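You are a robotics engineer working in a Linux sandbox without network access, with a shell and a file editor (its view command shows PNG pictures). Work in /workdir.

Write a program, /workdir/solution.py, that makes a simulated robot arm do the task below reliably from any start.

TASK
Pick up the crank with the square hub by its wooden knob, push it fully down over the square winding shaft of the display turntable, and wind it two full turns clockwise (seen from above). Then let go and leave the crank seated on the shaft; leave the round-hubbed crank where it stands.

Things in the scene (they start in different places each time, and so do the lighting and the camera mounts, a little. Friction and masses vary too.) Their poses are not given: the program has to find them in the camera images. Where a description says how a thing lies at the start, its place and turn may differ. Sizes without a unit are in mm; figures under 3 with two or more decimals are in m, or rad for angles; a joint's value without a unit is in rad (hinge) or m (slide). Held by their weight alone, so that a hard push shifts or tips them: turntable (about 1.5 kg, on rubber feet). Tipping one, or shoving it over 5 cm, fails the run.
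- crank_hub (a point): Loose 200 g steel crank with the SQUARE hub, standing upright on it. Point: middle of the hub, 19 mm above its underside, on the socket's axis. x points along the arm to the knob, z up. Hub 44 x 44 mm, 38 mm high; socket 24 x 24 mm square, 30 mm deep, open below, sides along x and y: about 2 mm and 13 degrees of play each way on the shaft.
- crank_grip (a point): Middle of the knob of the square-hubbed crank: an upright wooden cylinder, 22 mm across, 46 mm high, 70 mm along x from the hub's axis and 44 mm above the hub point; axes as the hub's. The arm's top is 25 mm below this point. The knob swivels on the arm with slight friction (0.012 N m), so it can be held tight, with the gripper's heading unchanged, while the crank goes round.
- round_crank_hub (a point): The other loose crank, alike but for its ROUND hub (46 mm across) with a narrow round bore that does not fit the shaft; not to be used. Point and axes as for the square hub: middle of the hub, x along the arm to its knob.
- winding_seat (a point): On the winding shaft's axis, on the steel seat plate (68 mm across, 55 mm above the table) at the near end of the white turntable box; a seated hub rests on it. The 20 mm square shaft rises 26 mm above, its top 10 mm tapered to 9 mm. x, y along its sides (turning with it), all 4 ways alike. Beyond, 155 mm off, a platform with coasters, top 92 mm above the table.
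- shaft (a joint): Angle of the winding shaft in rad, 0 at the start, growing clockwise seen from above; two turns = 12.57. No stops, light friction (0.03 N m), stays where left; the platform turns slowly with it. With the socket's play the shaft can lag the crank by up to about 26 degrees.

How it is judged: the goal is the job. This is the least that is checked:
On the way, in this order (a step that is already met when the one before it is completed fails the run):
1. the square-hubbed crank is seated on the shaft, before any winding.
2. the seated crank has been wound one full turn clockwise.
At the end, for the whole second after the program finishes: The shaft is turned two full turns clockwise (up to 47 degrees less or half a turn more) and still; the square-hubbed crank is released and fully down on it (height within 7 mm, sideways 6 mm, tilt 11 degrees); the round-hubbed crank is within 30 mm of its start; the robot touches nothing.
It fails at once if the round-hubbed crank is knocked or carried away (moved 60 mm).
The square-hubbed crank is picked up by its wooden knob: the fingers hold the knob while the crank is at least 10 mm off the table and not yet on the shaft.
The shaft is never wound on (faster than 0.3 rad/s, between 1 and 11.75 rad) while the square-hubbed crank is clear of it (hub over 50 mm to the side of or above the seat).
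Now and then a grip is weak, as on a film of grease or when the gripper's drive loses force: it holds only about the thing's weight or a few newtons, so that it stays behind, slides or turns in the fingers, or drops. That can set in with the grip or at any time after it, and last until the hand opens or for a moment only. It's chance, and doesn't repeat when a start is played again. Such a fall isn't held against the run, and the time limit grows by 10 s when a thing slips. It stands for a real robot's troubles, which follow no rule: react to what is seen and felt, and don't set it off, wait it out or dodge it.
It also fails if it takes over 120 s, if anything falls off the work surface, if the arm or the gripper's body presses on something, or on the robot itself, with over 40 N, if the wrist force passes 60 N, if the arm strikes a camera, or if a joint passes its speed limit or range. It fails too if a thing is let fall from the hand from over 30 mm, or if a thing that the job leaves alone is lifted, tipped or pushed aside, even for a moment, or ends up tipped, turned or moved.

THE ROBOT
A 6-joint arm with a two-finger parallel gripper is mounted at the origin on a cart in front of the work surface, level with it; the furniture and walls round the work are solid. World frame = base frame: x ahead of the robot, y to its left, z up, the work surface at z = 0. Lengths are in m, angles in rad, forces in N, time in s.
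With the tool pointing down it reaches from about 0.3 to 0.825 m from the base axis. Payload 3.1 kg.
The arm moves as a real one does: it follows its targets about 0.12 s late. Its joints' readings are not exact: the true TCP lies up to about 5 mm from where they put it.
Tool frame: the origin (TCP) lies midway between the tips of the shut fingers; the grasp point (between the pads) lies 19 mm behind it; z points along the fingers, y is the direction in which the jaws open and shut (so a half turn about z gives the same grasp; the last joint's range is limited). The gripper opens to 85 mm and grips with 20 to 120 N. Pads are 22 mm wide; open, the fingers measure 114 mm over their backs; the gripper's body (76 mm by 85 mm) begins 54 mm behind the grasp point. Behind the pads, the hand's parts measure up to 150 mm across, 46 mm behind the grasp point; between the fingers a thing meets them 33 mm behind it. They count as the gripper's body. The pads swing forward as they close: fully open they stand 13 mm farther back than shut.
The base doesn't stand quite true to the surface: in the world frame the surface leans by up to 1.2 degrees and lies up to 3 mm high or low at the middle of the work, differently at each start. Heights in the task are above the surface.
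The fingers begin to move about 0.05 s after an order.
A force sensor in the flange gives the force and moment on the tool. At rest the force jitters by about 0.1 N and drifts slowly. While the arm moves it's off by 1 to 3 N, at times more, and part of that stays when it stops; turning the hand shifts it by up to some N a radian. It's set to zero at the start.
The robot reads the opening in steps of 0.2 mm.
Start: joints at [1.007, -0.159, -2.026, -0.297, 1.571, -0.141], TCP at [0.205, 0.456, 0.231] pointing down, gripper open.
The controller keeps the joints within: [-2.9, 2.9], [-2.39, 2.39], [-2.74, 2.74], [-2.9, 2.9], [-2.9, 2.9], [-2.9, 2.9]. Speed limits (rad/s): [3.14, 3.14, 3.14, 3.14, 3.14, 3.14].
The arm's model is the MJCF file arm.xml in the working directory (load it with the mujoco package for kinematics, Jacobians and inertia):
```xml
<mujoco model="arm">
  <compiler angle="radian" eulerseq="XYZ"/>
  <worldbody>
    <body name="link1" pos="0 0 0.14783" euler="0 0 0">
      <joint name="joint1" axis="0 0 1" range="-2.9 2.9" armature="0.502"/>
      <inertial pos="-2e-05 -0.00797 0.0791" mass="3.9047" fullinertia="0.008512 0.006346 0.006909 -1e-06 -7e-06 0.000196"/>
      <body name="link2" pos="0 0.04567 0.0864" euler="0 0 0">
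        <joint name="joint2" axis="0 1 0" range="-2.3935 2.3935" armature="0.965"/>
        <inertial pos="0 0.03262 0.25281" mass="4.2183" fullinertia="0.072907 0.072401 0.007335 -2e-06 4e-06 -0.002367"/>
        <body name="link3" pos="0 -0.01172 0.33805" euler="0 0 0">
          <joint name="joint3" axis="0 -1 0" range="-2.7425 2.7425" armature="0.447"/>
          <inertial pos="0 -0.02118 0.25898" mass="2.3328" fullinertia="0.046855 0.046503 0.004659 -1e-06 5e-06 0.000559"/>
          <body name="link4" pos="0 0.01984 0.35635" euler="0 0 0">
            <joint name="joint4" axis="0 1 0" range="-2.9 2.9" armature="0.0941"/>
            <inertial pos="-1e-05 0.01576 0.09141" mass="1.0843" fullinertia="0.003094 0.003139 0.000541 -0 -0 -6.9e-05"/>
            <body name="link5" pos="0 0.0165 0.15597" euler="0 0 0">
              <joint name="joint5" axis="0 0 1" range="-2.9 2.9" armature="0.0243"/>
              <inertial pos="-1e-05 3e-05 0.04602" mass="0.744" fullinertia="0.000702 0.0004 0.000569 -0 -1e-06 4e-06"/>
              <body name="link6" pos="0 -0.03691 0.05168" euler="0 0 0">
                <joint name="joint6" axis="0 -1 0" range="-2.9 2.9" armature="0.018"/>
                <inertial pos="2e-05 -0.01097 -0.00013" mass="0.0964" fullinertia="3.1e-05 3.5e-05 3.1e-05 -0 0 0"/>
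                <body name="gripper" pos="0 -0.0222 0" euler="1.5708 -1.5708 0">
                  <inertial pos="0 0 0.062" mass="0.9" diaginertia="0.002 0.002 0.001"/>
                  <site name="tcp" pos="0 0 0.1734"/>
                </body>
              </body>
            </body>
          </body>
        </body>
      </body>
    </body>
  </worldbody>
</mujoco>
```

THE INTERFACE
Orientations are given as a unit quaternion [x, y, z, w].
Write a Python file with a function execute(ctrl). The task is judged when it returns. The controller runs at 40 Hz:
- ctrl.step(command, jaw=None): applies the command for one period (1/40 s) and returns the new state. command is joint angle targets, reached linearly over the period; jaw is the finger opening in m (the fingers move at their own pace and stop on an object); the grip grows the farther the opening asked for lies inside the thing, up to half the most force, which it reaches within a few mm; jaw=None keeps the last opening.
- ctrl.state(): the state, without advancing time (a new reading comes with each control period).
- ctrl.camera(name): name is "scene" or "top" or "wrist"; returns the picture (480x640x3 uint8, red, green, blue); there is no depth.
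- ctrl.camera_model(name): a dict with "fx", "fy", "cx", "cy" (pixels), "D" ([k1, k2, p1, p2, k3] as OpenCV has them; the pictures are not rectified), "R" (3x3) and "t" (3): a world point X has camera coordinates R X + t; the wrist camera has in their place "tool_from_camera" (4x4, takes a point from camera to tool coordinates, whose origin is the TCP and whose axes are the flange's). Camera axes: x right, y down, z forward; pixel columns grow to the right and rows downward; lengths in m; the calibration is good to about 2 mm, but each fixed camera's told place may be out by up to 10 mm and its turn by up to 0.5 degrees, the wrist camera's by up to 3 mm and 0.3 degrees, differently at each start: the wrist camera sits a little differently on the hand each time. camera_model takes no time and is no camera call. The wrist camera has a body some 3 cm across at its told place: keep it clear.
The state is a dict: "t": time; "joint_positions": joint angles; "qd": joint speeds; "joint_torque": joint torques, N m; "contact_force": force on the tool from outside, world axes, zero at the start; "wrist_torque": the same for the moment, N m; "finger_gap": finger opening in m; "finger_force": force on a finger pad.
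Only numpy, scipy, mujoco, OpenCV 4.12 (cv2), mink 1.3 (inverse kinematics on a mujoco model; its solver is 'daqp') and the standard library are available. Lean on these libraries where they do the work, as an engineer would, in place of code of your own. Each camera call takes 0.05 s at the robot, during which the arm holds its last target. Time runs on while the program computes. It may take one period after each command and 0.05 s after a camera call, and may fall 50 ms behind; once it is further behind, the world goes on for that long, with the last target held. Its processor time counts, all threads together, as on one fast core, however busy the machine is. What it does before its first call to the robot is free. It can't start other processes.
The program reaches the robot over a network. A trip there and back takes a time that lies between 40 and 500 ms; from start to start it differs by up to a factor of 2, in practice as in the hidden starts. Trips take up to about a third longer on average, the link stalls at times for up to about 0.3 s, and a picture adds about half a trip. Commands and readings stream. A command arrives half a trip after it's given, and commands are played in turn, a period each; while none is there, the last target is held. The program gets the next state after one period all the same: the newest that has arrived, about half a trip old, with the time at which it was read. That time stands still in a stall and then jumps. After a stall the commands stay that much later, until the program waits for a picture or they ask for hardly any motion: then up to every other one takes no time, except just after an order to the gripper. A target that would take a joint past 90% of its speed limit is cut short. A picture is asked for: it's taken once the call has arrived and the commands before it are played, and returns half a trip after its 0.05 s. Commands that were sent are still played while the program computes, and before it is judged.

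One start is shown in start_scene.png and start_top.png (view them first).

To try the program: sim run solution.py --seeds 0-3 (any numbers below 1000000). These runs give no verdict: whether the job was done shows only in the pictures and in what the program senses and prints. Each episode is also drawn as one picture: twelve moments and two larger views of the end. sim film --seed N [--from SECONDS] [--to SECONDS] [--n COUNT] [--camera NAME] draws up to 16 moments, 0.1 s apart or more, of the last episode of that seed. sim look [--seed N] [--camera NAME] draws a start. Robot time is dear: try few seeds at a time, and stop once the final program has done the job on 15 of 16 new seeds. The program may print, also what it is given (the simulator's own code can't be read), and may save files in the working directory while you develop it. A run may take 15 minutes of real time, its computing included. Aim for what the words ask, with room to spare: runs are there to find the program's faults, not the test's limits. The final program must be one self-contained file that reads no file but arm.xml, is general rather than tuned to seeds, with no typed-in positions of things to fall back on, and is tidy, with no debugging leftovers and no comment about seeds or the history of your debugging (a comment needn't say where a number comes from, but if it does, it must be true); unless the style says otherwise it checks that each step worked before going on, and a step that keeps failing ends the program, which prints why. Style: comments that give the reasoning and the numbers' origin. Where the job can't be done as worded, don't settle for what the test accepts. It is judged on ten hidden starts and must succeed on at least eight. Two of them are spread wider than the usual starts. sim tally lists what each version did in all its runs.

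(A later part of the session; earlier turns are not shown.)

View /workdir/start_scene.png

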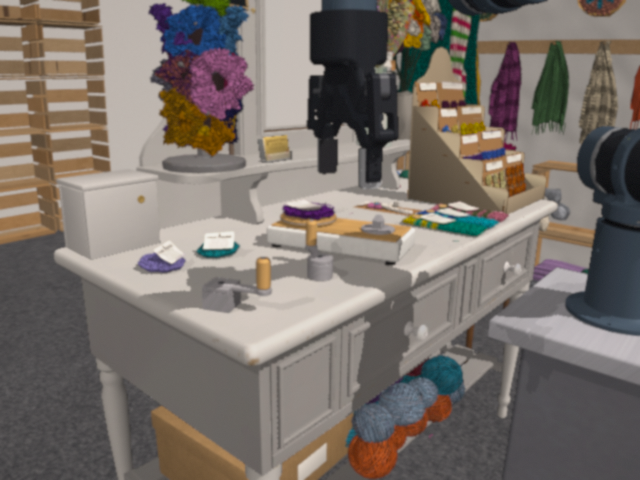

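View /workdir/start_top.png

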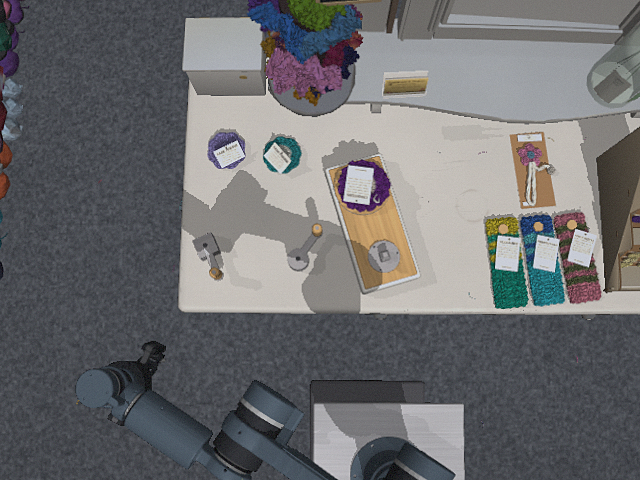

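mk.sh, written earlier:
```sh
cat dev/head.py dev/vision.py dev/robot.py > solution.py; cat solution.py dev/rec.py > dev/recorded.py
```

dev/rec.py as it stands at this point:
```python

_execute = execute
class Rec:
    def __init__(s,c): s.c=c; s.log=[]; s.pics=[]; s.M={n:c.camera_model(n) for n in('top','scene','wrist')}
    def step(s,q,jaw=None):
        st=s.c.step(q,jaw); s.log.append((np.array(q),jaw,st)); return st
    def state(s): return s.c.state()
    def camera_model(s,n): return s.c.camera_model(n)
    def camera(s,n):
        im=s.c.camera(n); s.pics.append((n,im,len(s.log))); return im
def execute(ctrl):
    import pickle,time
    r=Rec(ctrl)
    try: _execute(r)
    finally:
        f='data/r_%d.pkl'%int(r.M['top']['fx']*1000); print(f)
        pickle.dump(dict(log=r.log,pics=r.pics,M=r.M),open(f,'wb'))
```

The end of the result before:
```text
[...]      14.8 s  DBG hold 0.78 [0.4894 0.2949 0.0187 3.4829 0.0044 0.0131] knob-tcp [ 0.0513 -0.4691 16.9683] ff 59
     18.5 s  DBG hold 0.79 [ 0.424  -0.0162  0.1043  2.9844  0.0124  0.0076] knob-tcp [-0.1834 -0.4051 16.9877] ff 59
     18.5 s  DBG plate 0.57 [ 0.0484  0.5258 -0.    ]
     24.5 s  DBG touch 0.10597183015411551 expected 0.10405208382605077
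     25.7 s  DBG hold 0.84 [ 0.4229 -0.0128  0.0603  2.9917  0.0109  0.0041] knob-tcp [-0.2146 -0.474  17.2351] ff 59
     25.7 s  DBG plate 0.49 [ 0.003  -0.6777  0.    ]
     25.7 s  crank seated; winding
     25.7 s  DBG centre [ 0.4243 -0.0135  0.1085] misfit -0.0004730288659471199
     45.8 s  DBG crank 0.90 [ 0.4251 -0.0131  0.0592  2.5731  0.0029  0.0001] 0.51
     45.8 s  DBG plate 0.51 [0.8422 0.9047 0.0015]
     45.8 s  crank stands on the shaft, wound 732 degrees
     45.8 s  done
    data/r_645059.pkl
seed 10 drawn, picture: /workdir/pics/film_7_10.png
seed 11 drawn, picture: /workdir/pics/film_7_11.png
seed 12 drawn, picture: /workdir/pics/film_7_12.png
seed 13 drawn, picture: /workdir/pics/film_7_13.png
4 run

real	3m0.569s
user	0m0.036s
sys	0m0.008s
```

```bash
cd /workdir; sed -i "s/int(r.M\['top'\]\['fx'\]\*1000)/int(abs(r.M['top']['t'][0]*r.M['top']['t'][1])*1e8)/" dev/rec.py; python dev/plot.py data/r_645059.pkl 18 44 .4243 -.0135; sim film --seed 11 --from 10 --to 11.55 --n 4 --camera scene;  sim film --seed 11 --from 10 --to 11.55 --n 4 --camera wrist
```

View /workdir/pics/film_7_11.png

View /workdir/p.png

```text
picture: /workdir/pics/part_0_11.png
picture: /workdir/pics/part_1_11.png
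```

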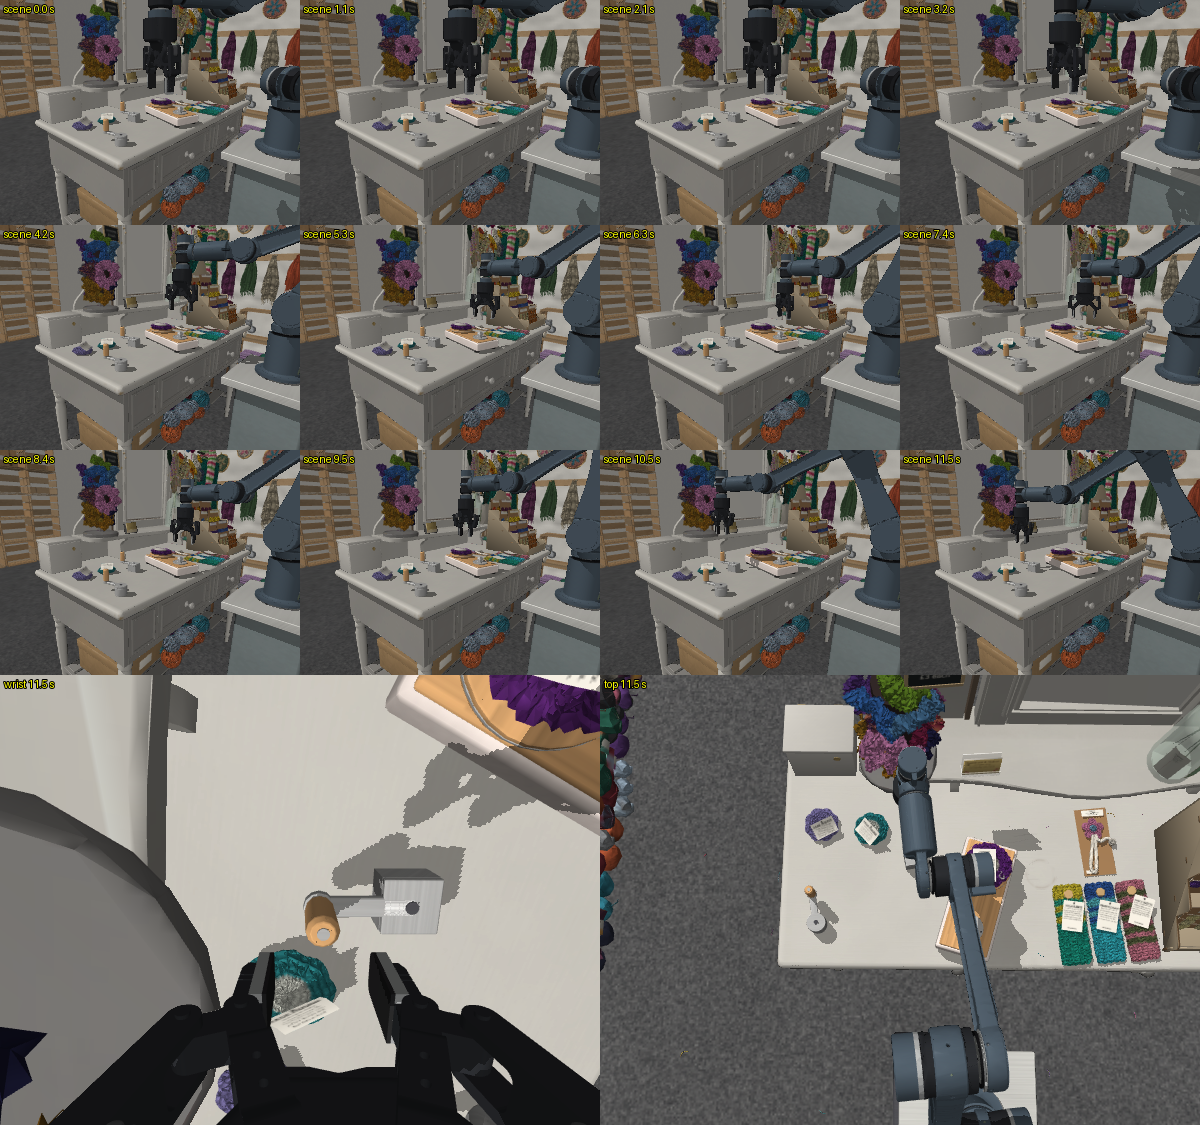

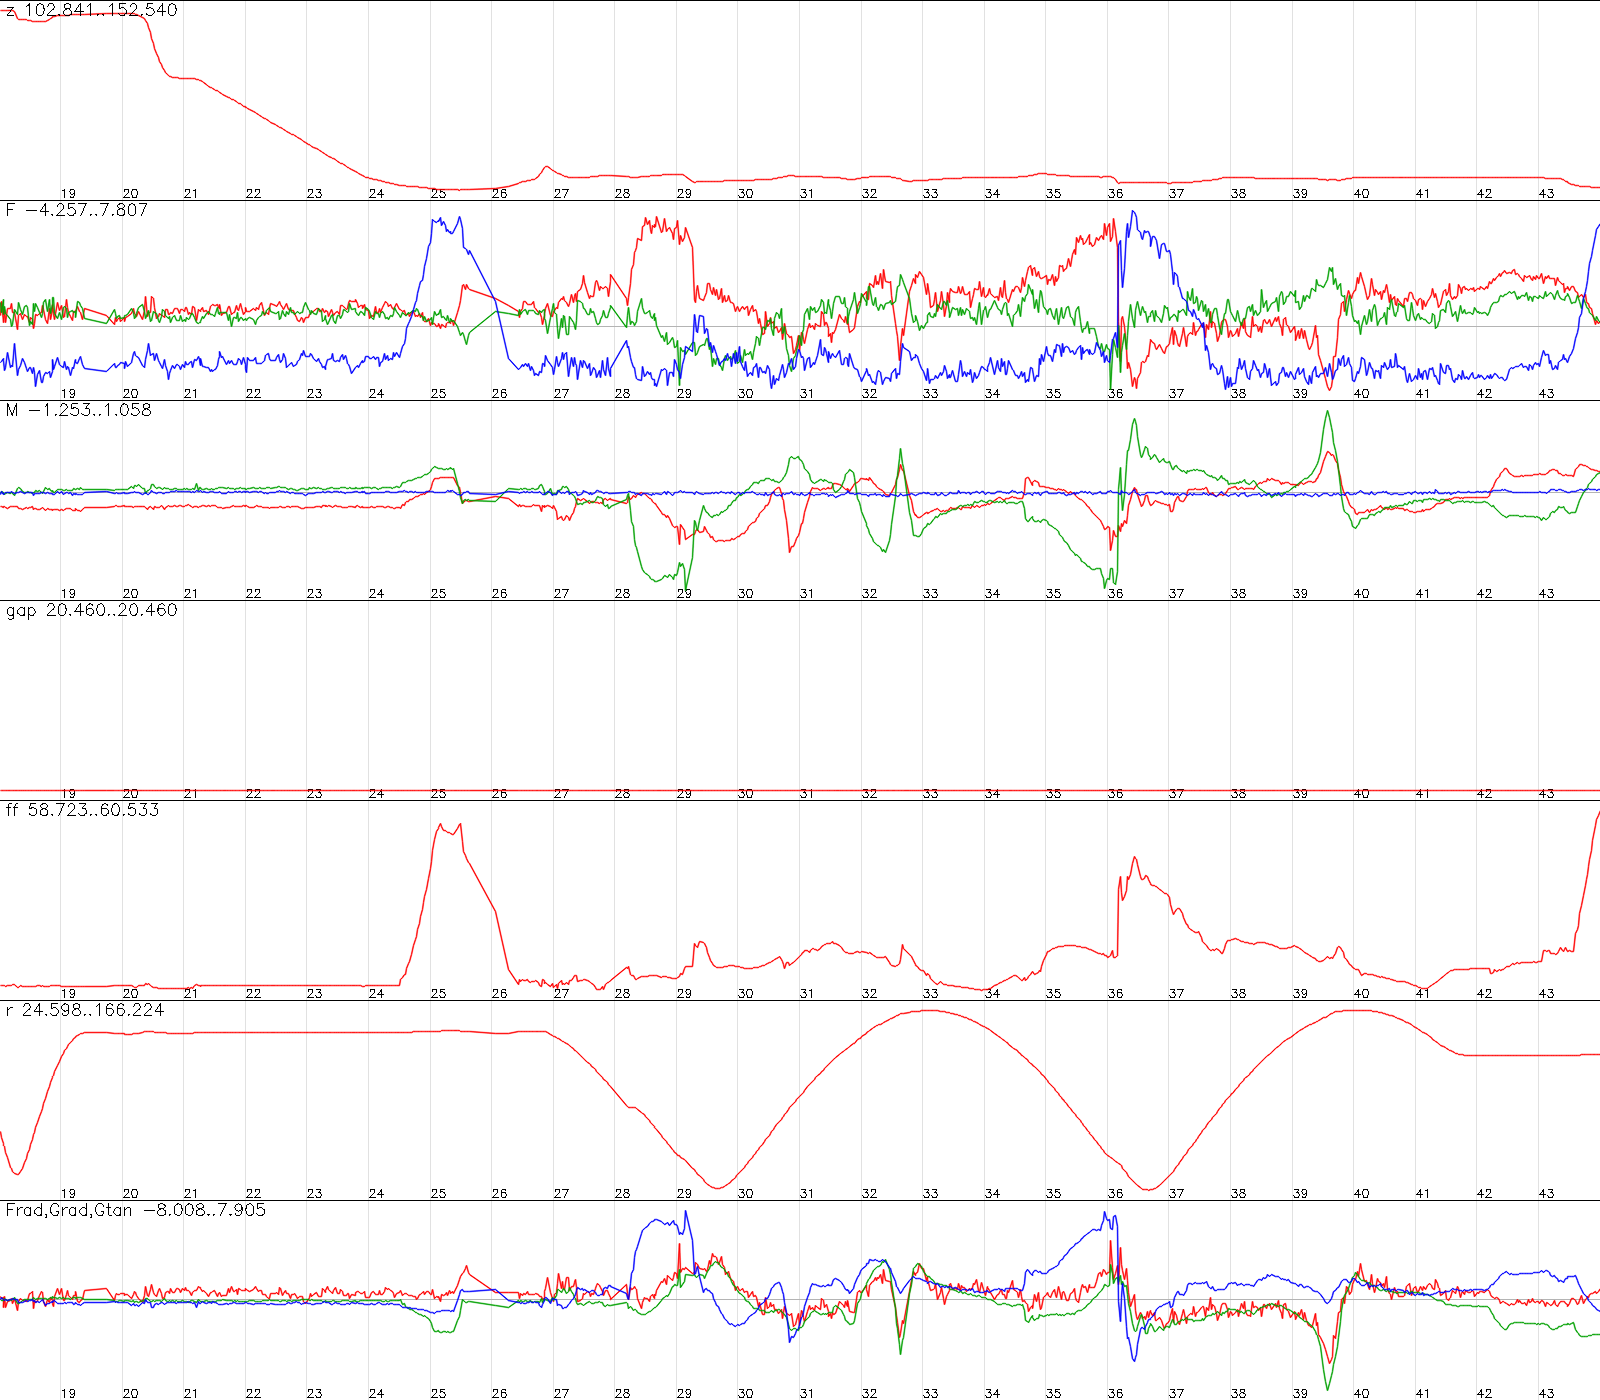

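```bash
cd /workdir; sh dev/mk.sh; sim run dev/recorded.py --seeds 13 | grep -v "DBG \(top\|seat\|plate\)"; python -c "
import cv2,numpy as np,pickle
D=pickle.load(open('data/ex2.pkl','rb'))
a=cv2.resize(D['top'][0:160,220:420,::-1],None,fx=5,fy=5,interpolation=cv2.INTER_CUBIC);b=cv2.resize(D['scene'][60:220,120:320,::-1],None,fx=5,fy=5,interpolation=cv2.INTER_CUBIC)
cv2.imwrite('m.png',np.hstack([a,b]))"
```

View /workdir/m.png

```text
seed 13: ran (48.35 s, 3.21 s of it while the program computed)
  peaks (forces smoothed over 0.04 s; joint_speed as a share of its limit): {'wrist_N': 26.2, 'joint_speed': 0.7}
  printed:
      8.0 s  DBG camera error [-0.0005 -0.001   0.    ] top error [-0.0051 -0.0064] side [ 0.9907 -0.1364  0.    ]
     10.3 s  DBG crank 0.88 [ 0.4932  0.2942  0.0035  3.4732  0.0046 -0.0025] 0.42
     12.1 s  DBG crank 0.83 [0.4908 0.2953 0.004  3.477  0.0036 0.0015] 0.44
     14.4 s  DBG grasped 0.02046 58.688406301662326 h -1.2340298321316125
     15.8 s  DBG hold 0.76 [0.4898 0.2953 0.0189 3.4829 0.0036 0.012 ] knob-tcp [ 0.016  -0.3791 16.9392] ff 59
     19.6 s  DBG hold 0.79 [ 0.4242 -0.015   0.1045  2.9903  0.0107  0.0073] knob-tcp [-0.1922 -0.3491 17.1313] ff 59
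     25.3 s  DBG touch 0.10579295951701623 expected 0.10363724142049825
     26.4 s  DBG hold 0.84 [ 0.4228 -0.0136  0.0603  2.985   0.0113  0.0053] knob-tcp [-0.2    -0.4307 17.3827] ff 59
     26.4 s  crank seated; winding
     26.4 s  DBG centre [ 0.4243 -0.0141  0.1083] misfit -0.0004238462812030802
     46.7 s  DBG crank 0.90 [ 0.4247 -0.0139  0.0591  2.5457  0.0028  0.0009] 0.53
     46.7 s  crank stands on the shaft, wound 732 degrees
     46.7 s  done
    data/r_8409366.pkl
seed 13 drawn, picture: /workdir/pics/film_8_13.png
1 run
```

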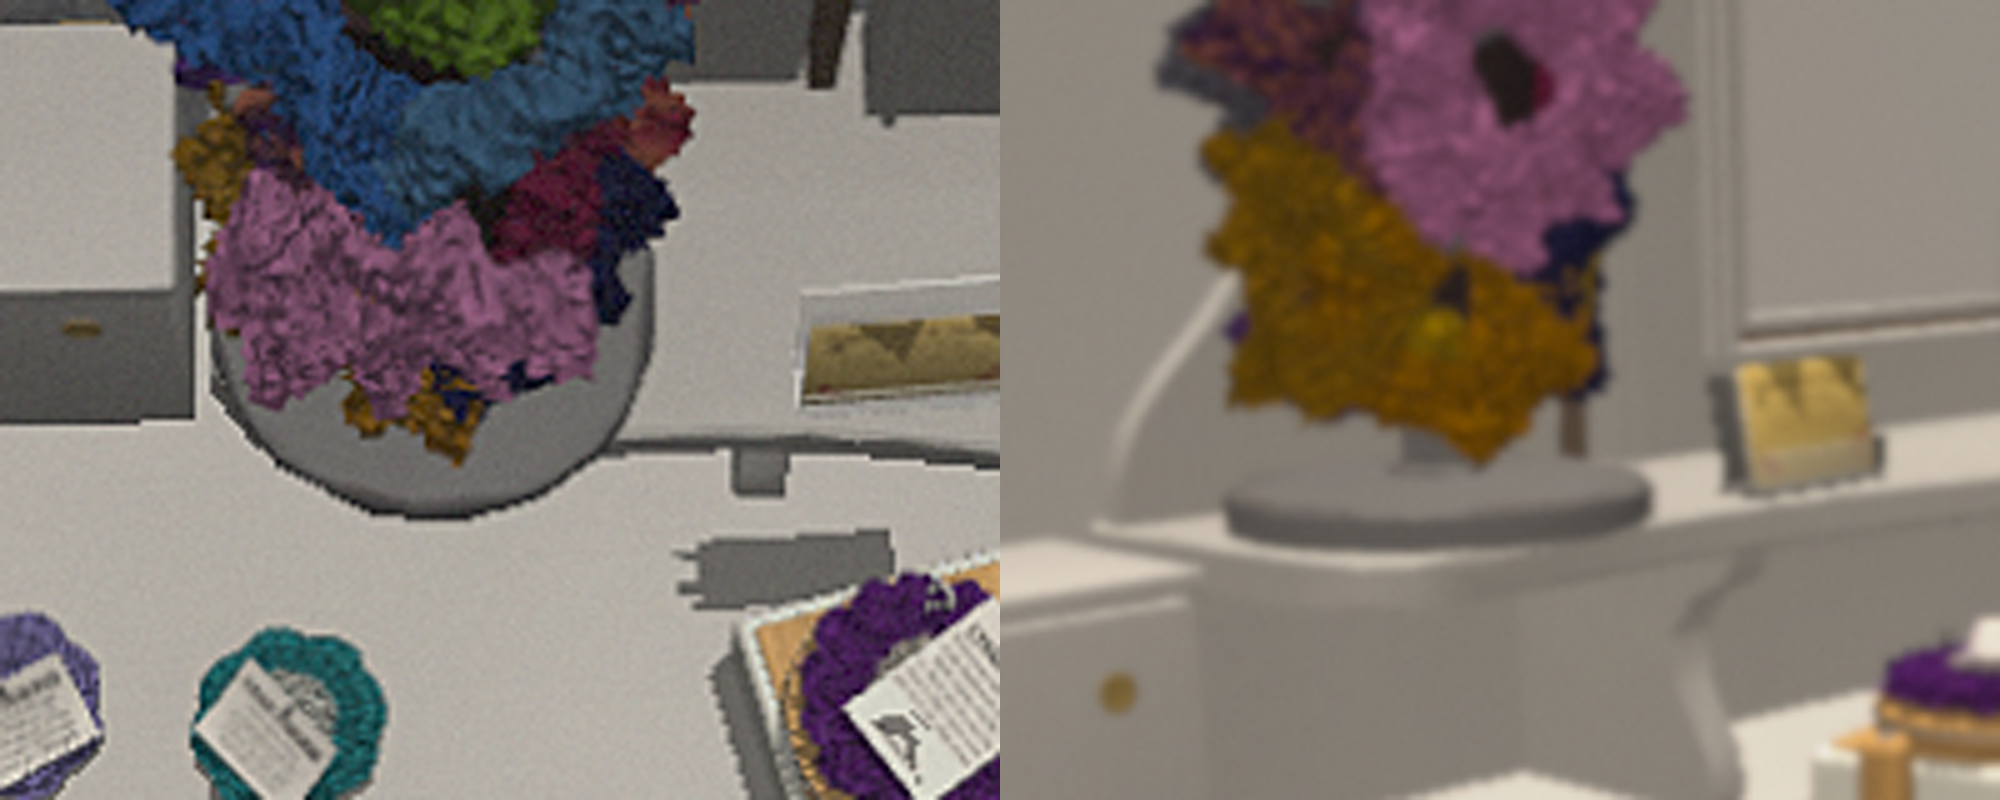

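```bash
cd /workdir; cat > dev/t4.py <<'E'
import pickle,numpy as np,cv2
M=pickle.load(open('data/ex2.pkl','rb'))['M']
def ray(M,px):
    K=np.array([[M['fx'],0,M['cx']],[0,M['fy'],M['cy']],[0,0,1]])
    n=cv2.undistortPoints(np.array([[px]],float),K,M['D'])[0,0]
    return -M['R'].T@M['t'],M['R'].T@np.r_[n,1]
def tri(a,b):
    (o,d),(p,e)=ray(M['top'],a),ray(M['scene'],b); t=np.linalg.lstsq(np.c_[d,-e],p-o,rcond=None)[0]; return o+d*t[0],p+e*t[1]
c=tri((306.4,59),(207.6,159.4));print(c);z=c[0][2]
for px in((306,103),(351,60),(262,60),(380,88),(450,97),(540,104),(230,84)):
    o,d=ray(M['top'],px);print(px,o+d*(z-o[2])/d[2]+[.011,-.015,0])
E
python dev/t4.py; python dev/plot.py data/r_8409366.pkl 8 47 .4243 -.0141
```

View /workdir/p.png

```text
(array([0.81268744, 0.17909018, 0.15562699]), array([0.80980264, 0.17560388, 0.15431083]))
(306, 103) [0.73129749 0.16625133 0.15562699]
(351, 60) [0.82005602 0.07520503 0.15562699]
(262, 60) [0.82347002 0.2526912  0.15562699]
(380, 88) [0.76015336 0.01945475 0.15562699]
(450, 97) [ 0.7400081  -0.11901246  0.15562699]
(540, 104) [ 0.72475884 -0.30034601  0.15562699]
(230, 84) [0.7742586  0.31631002 0.15562699]
```

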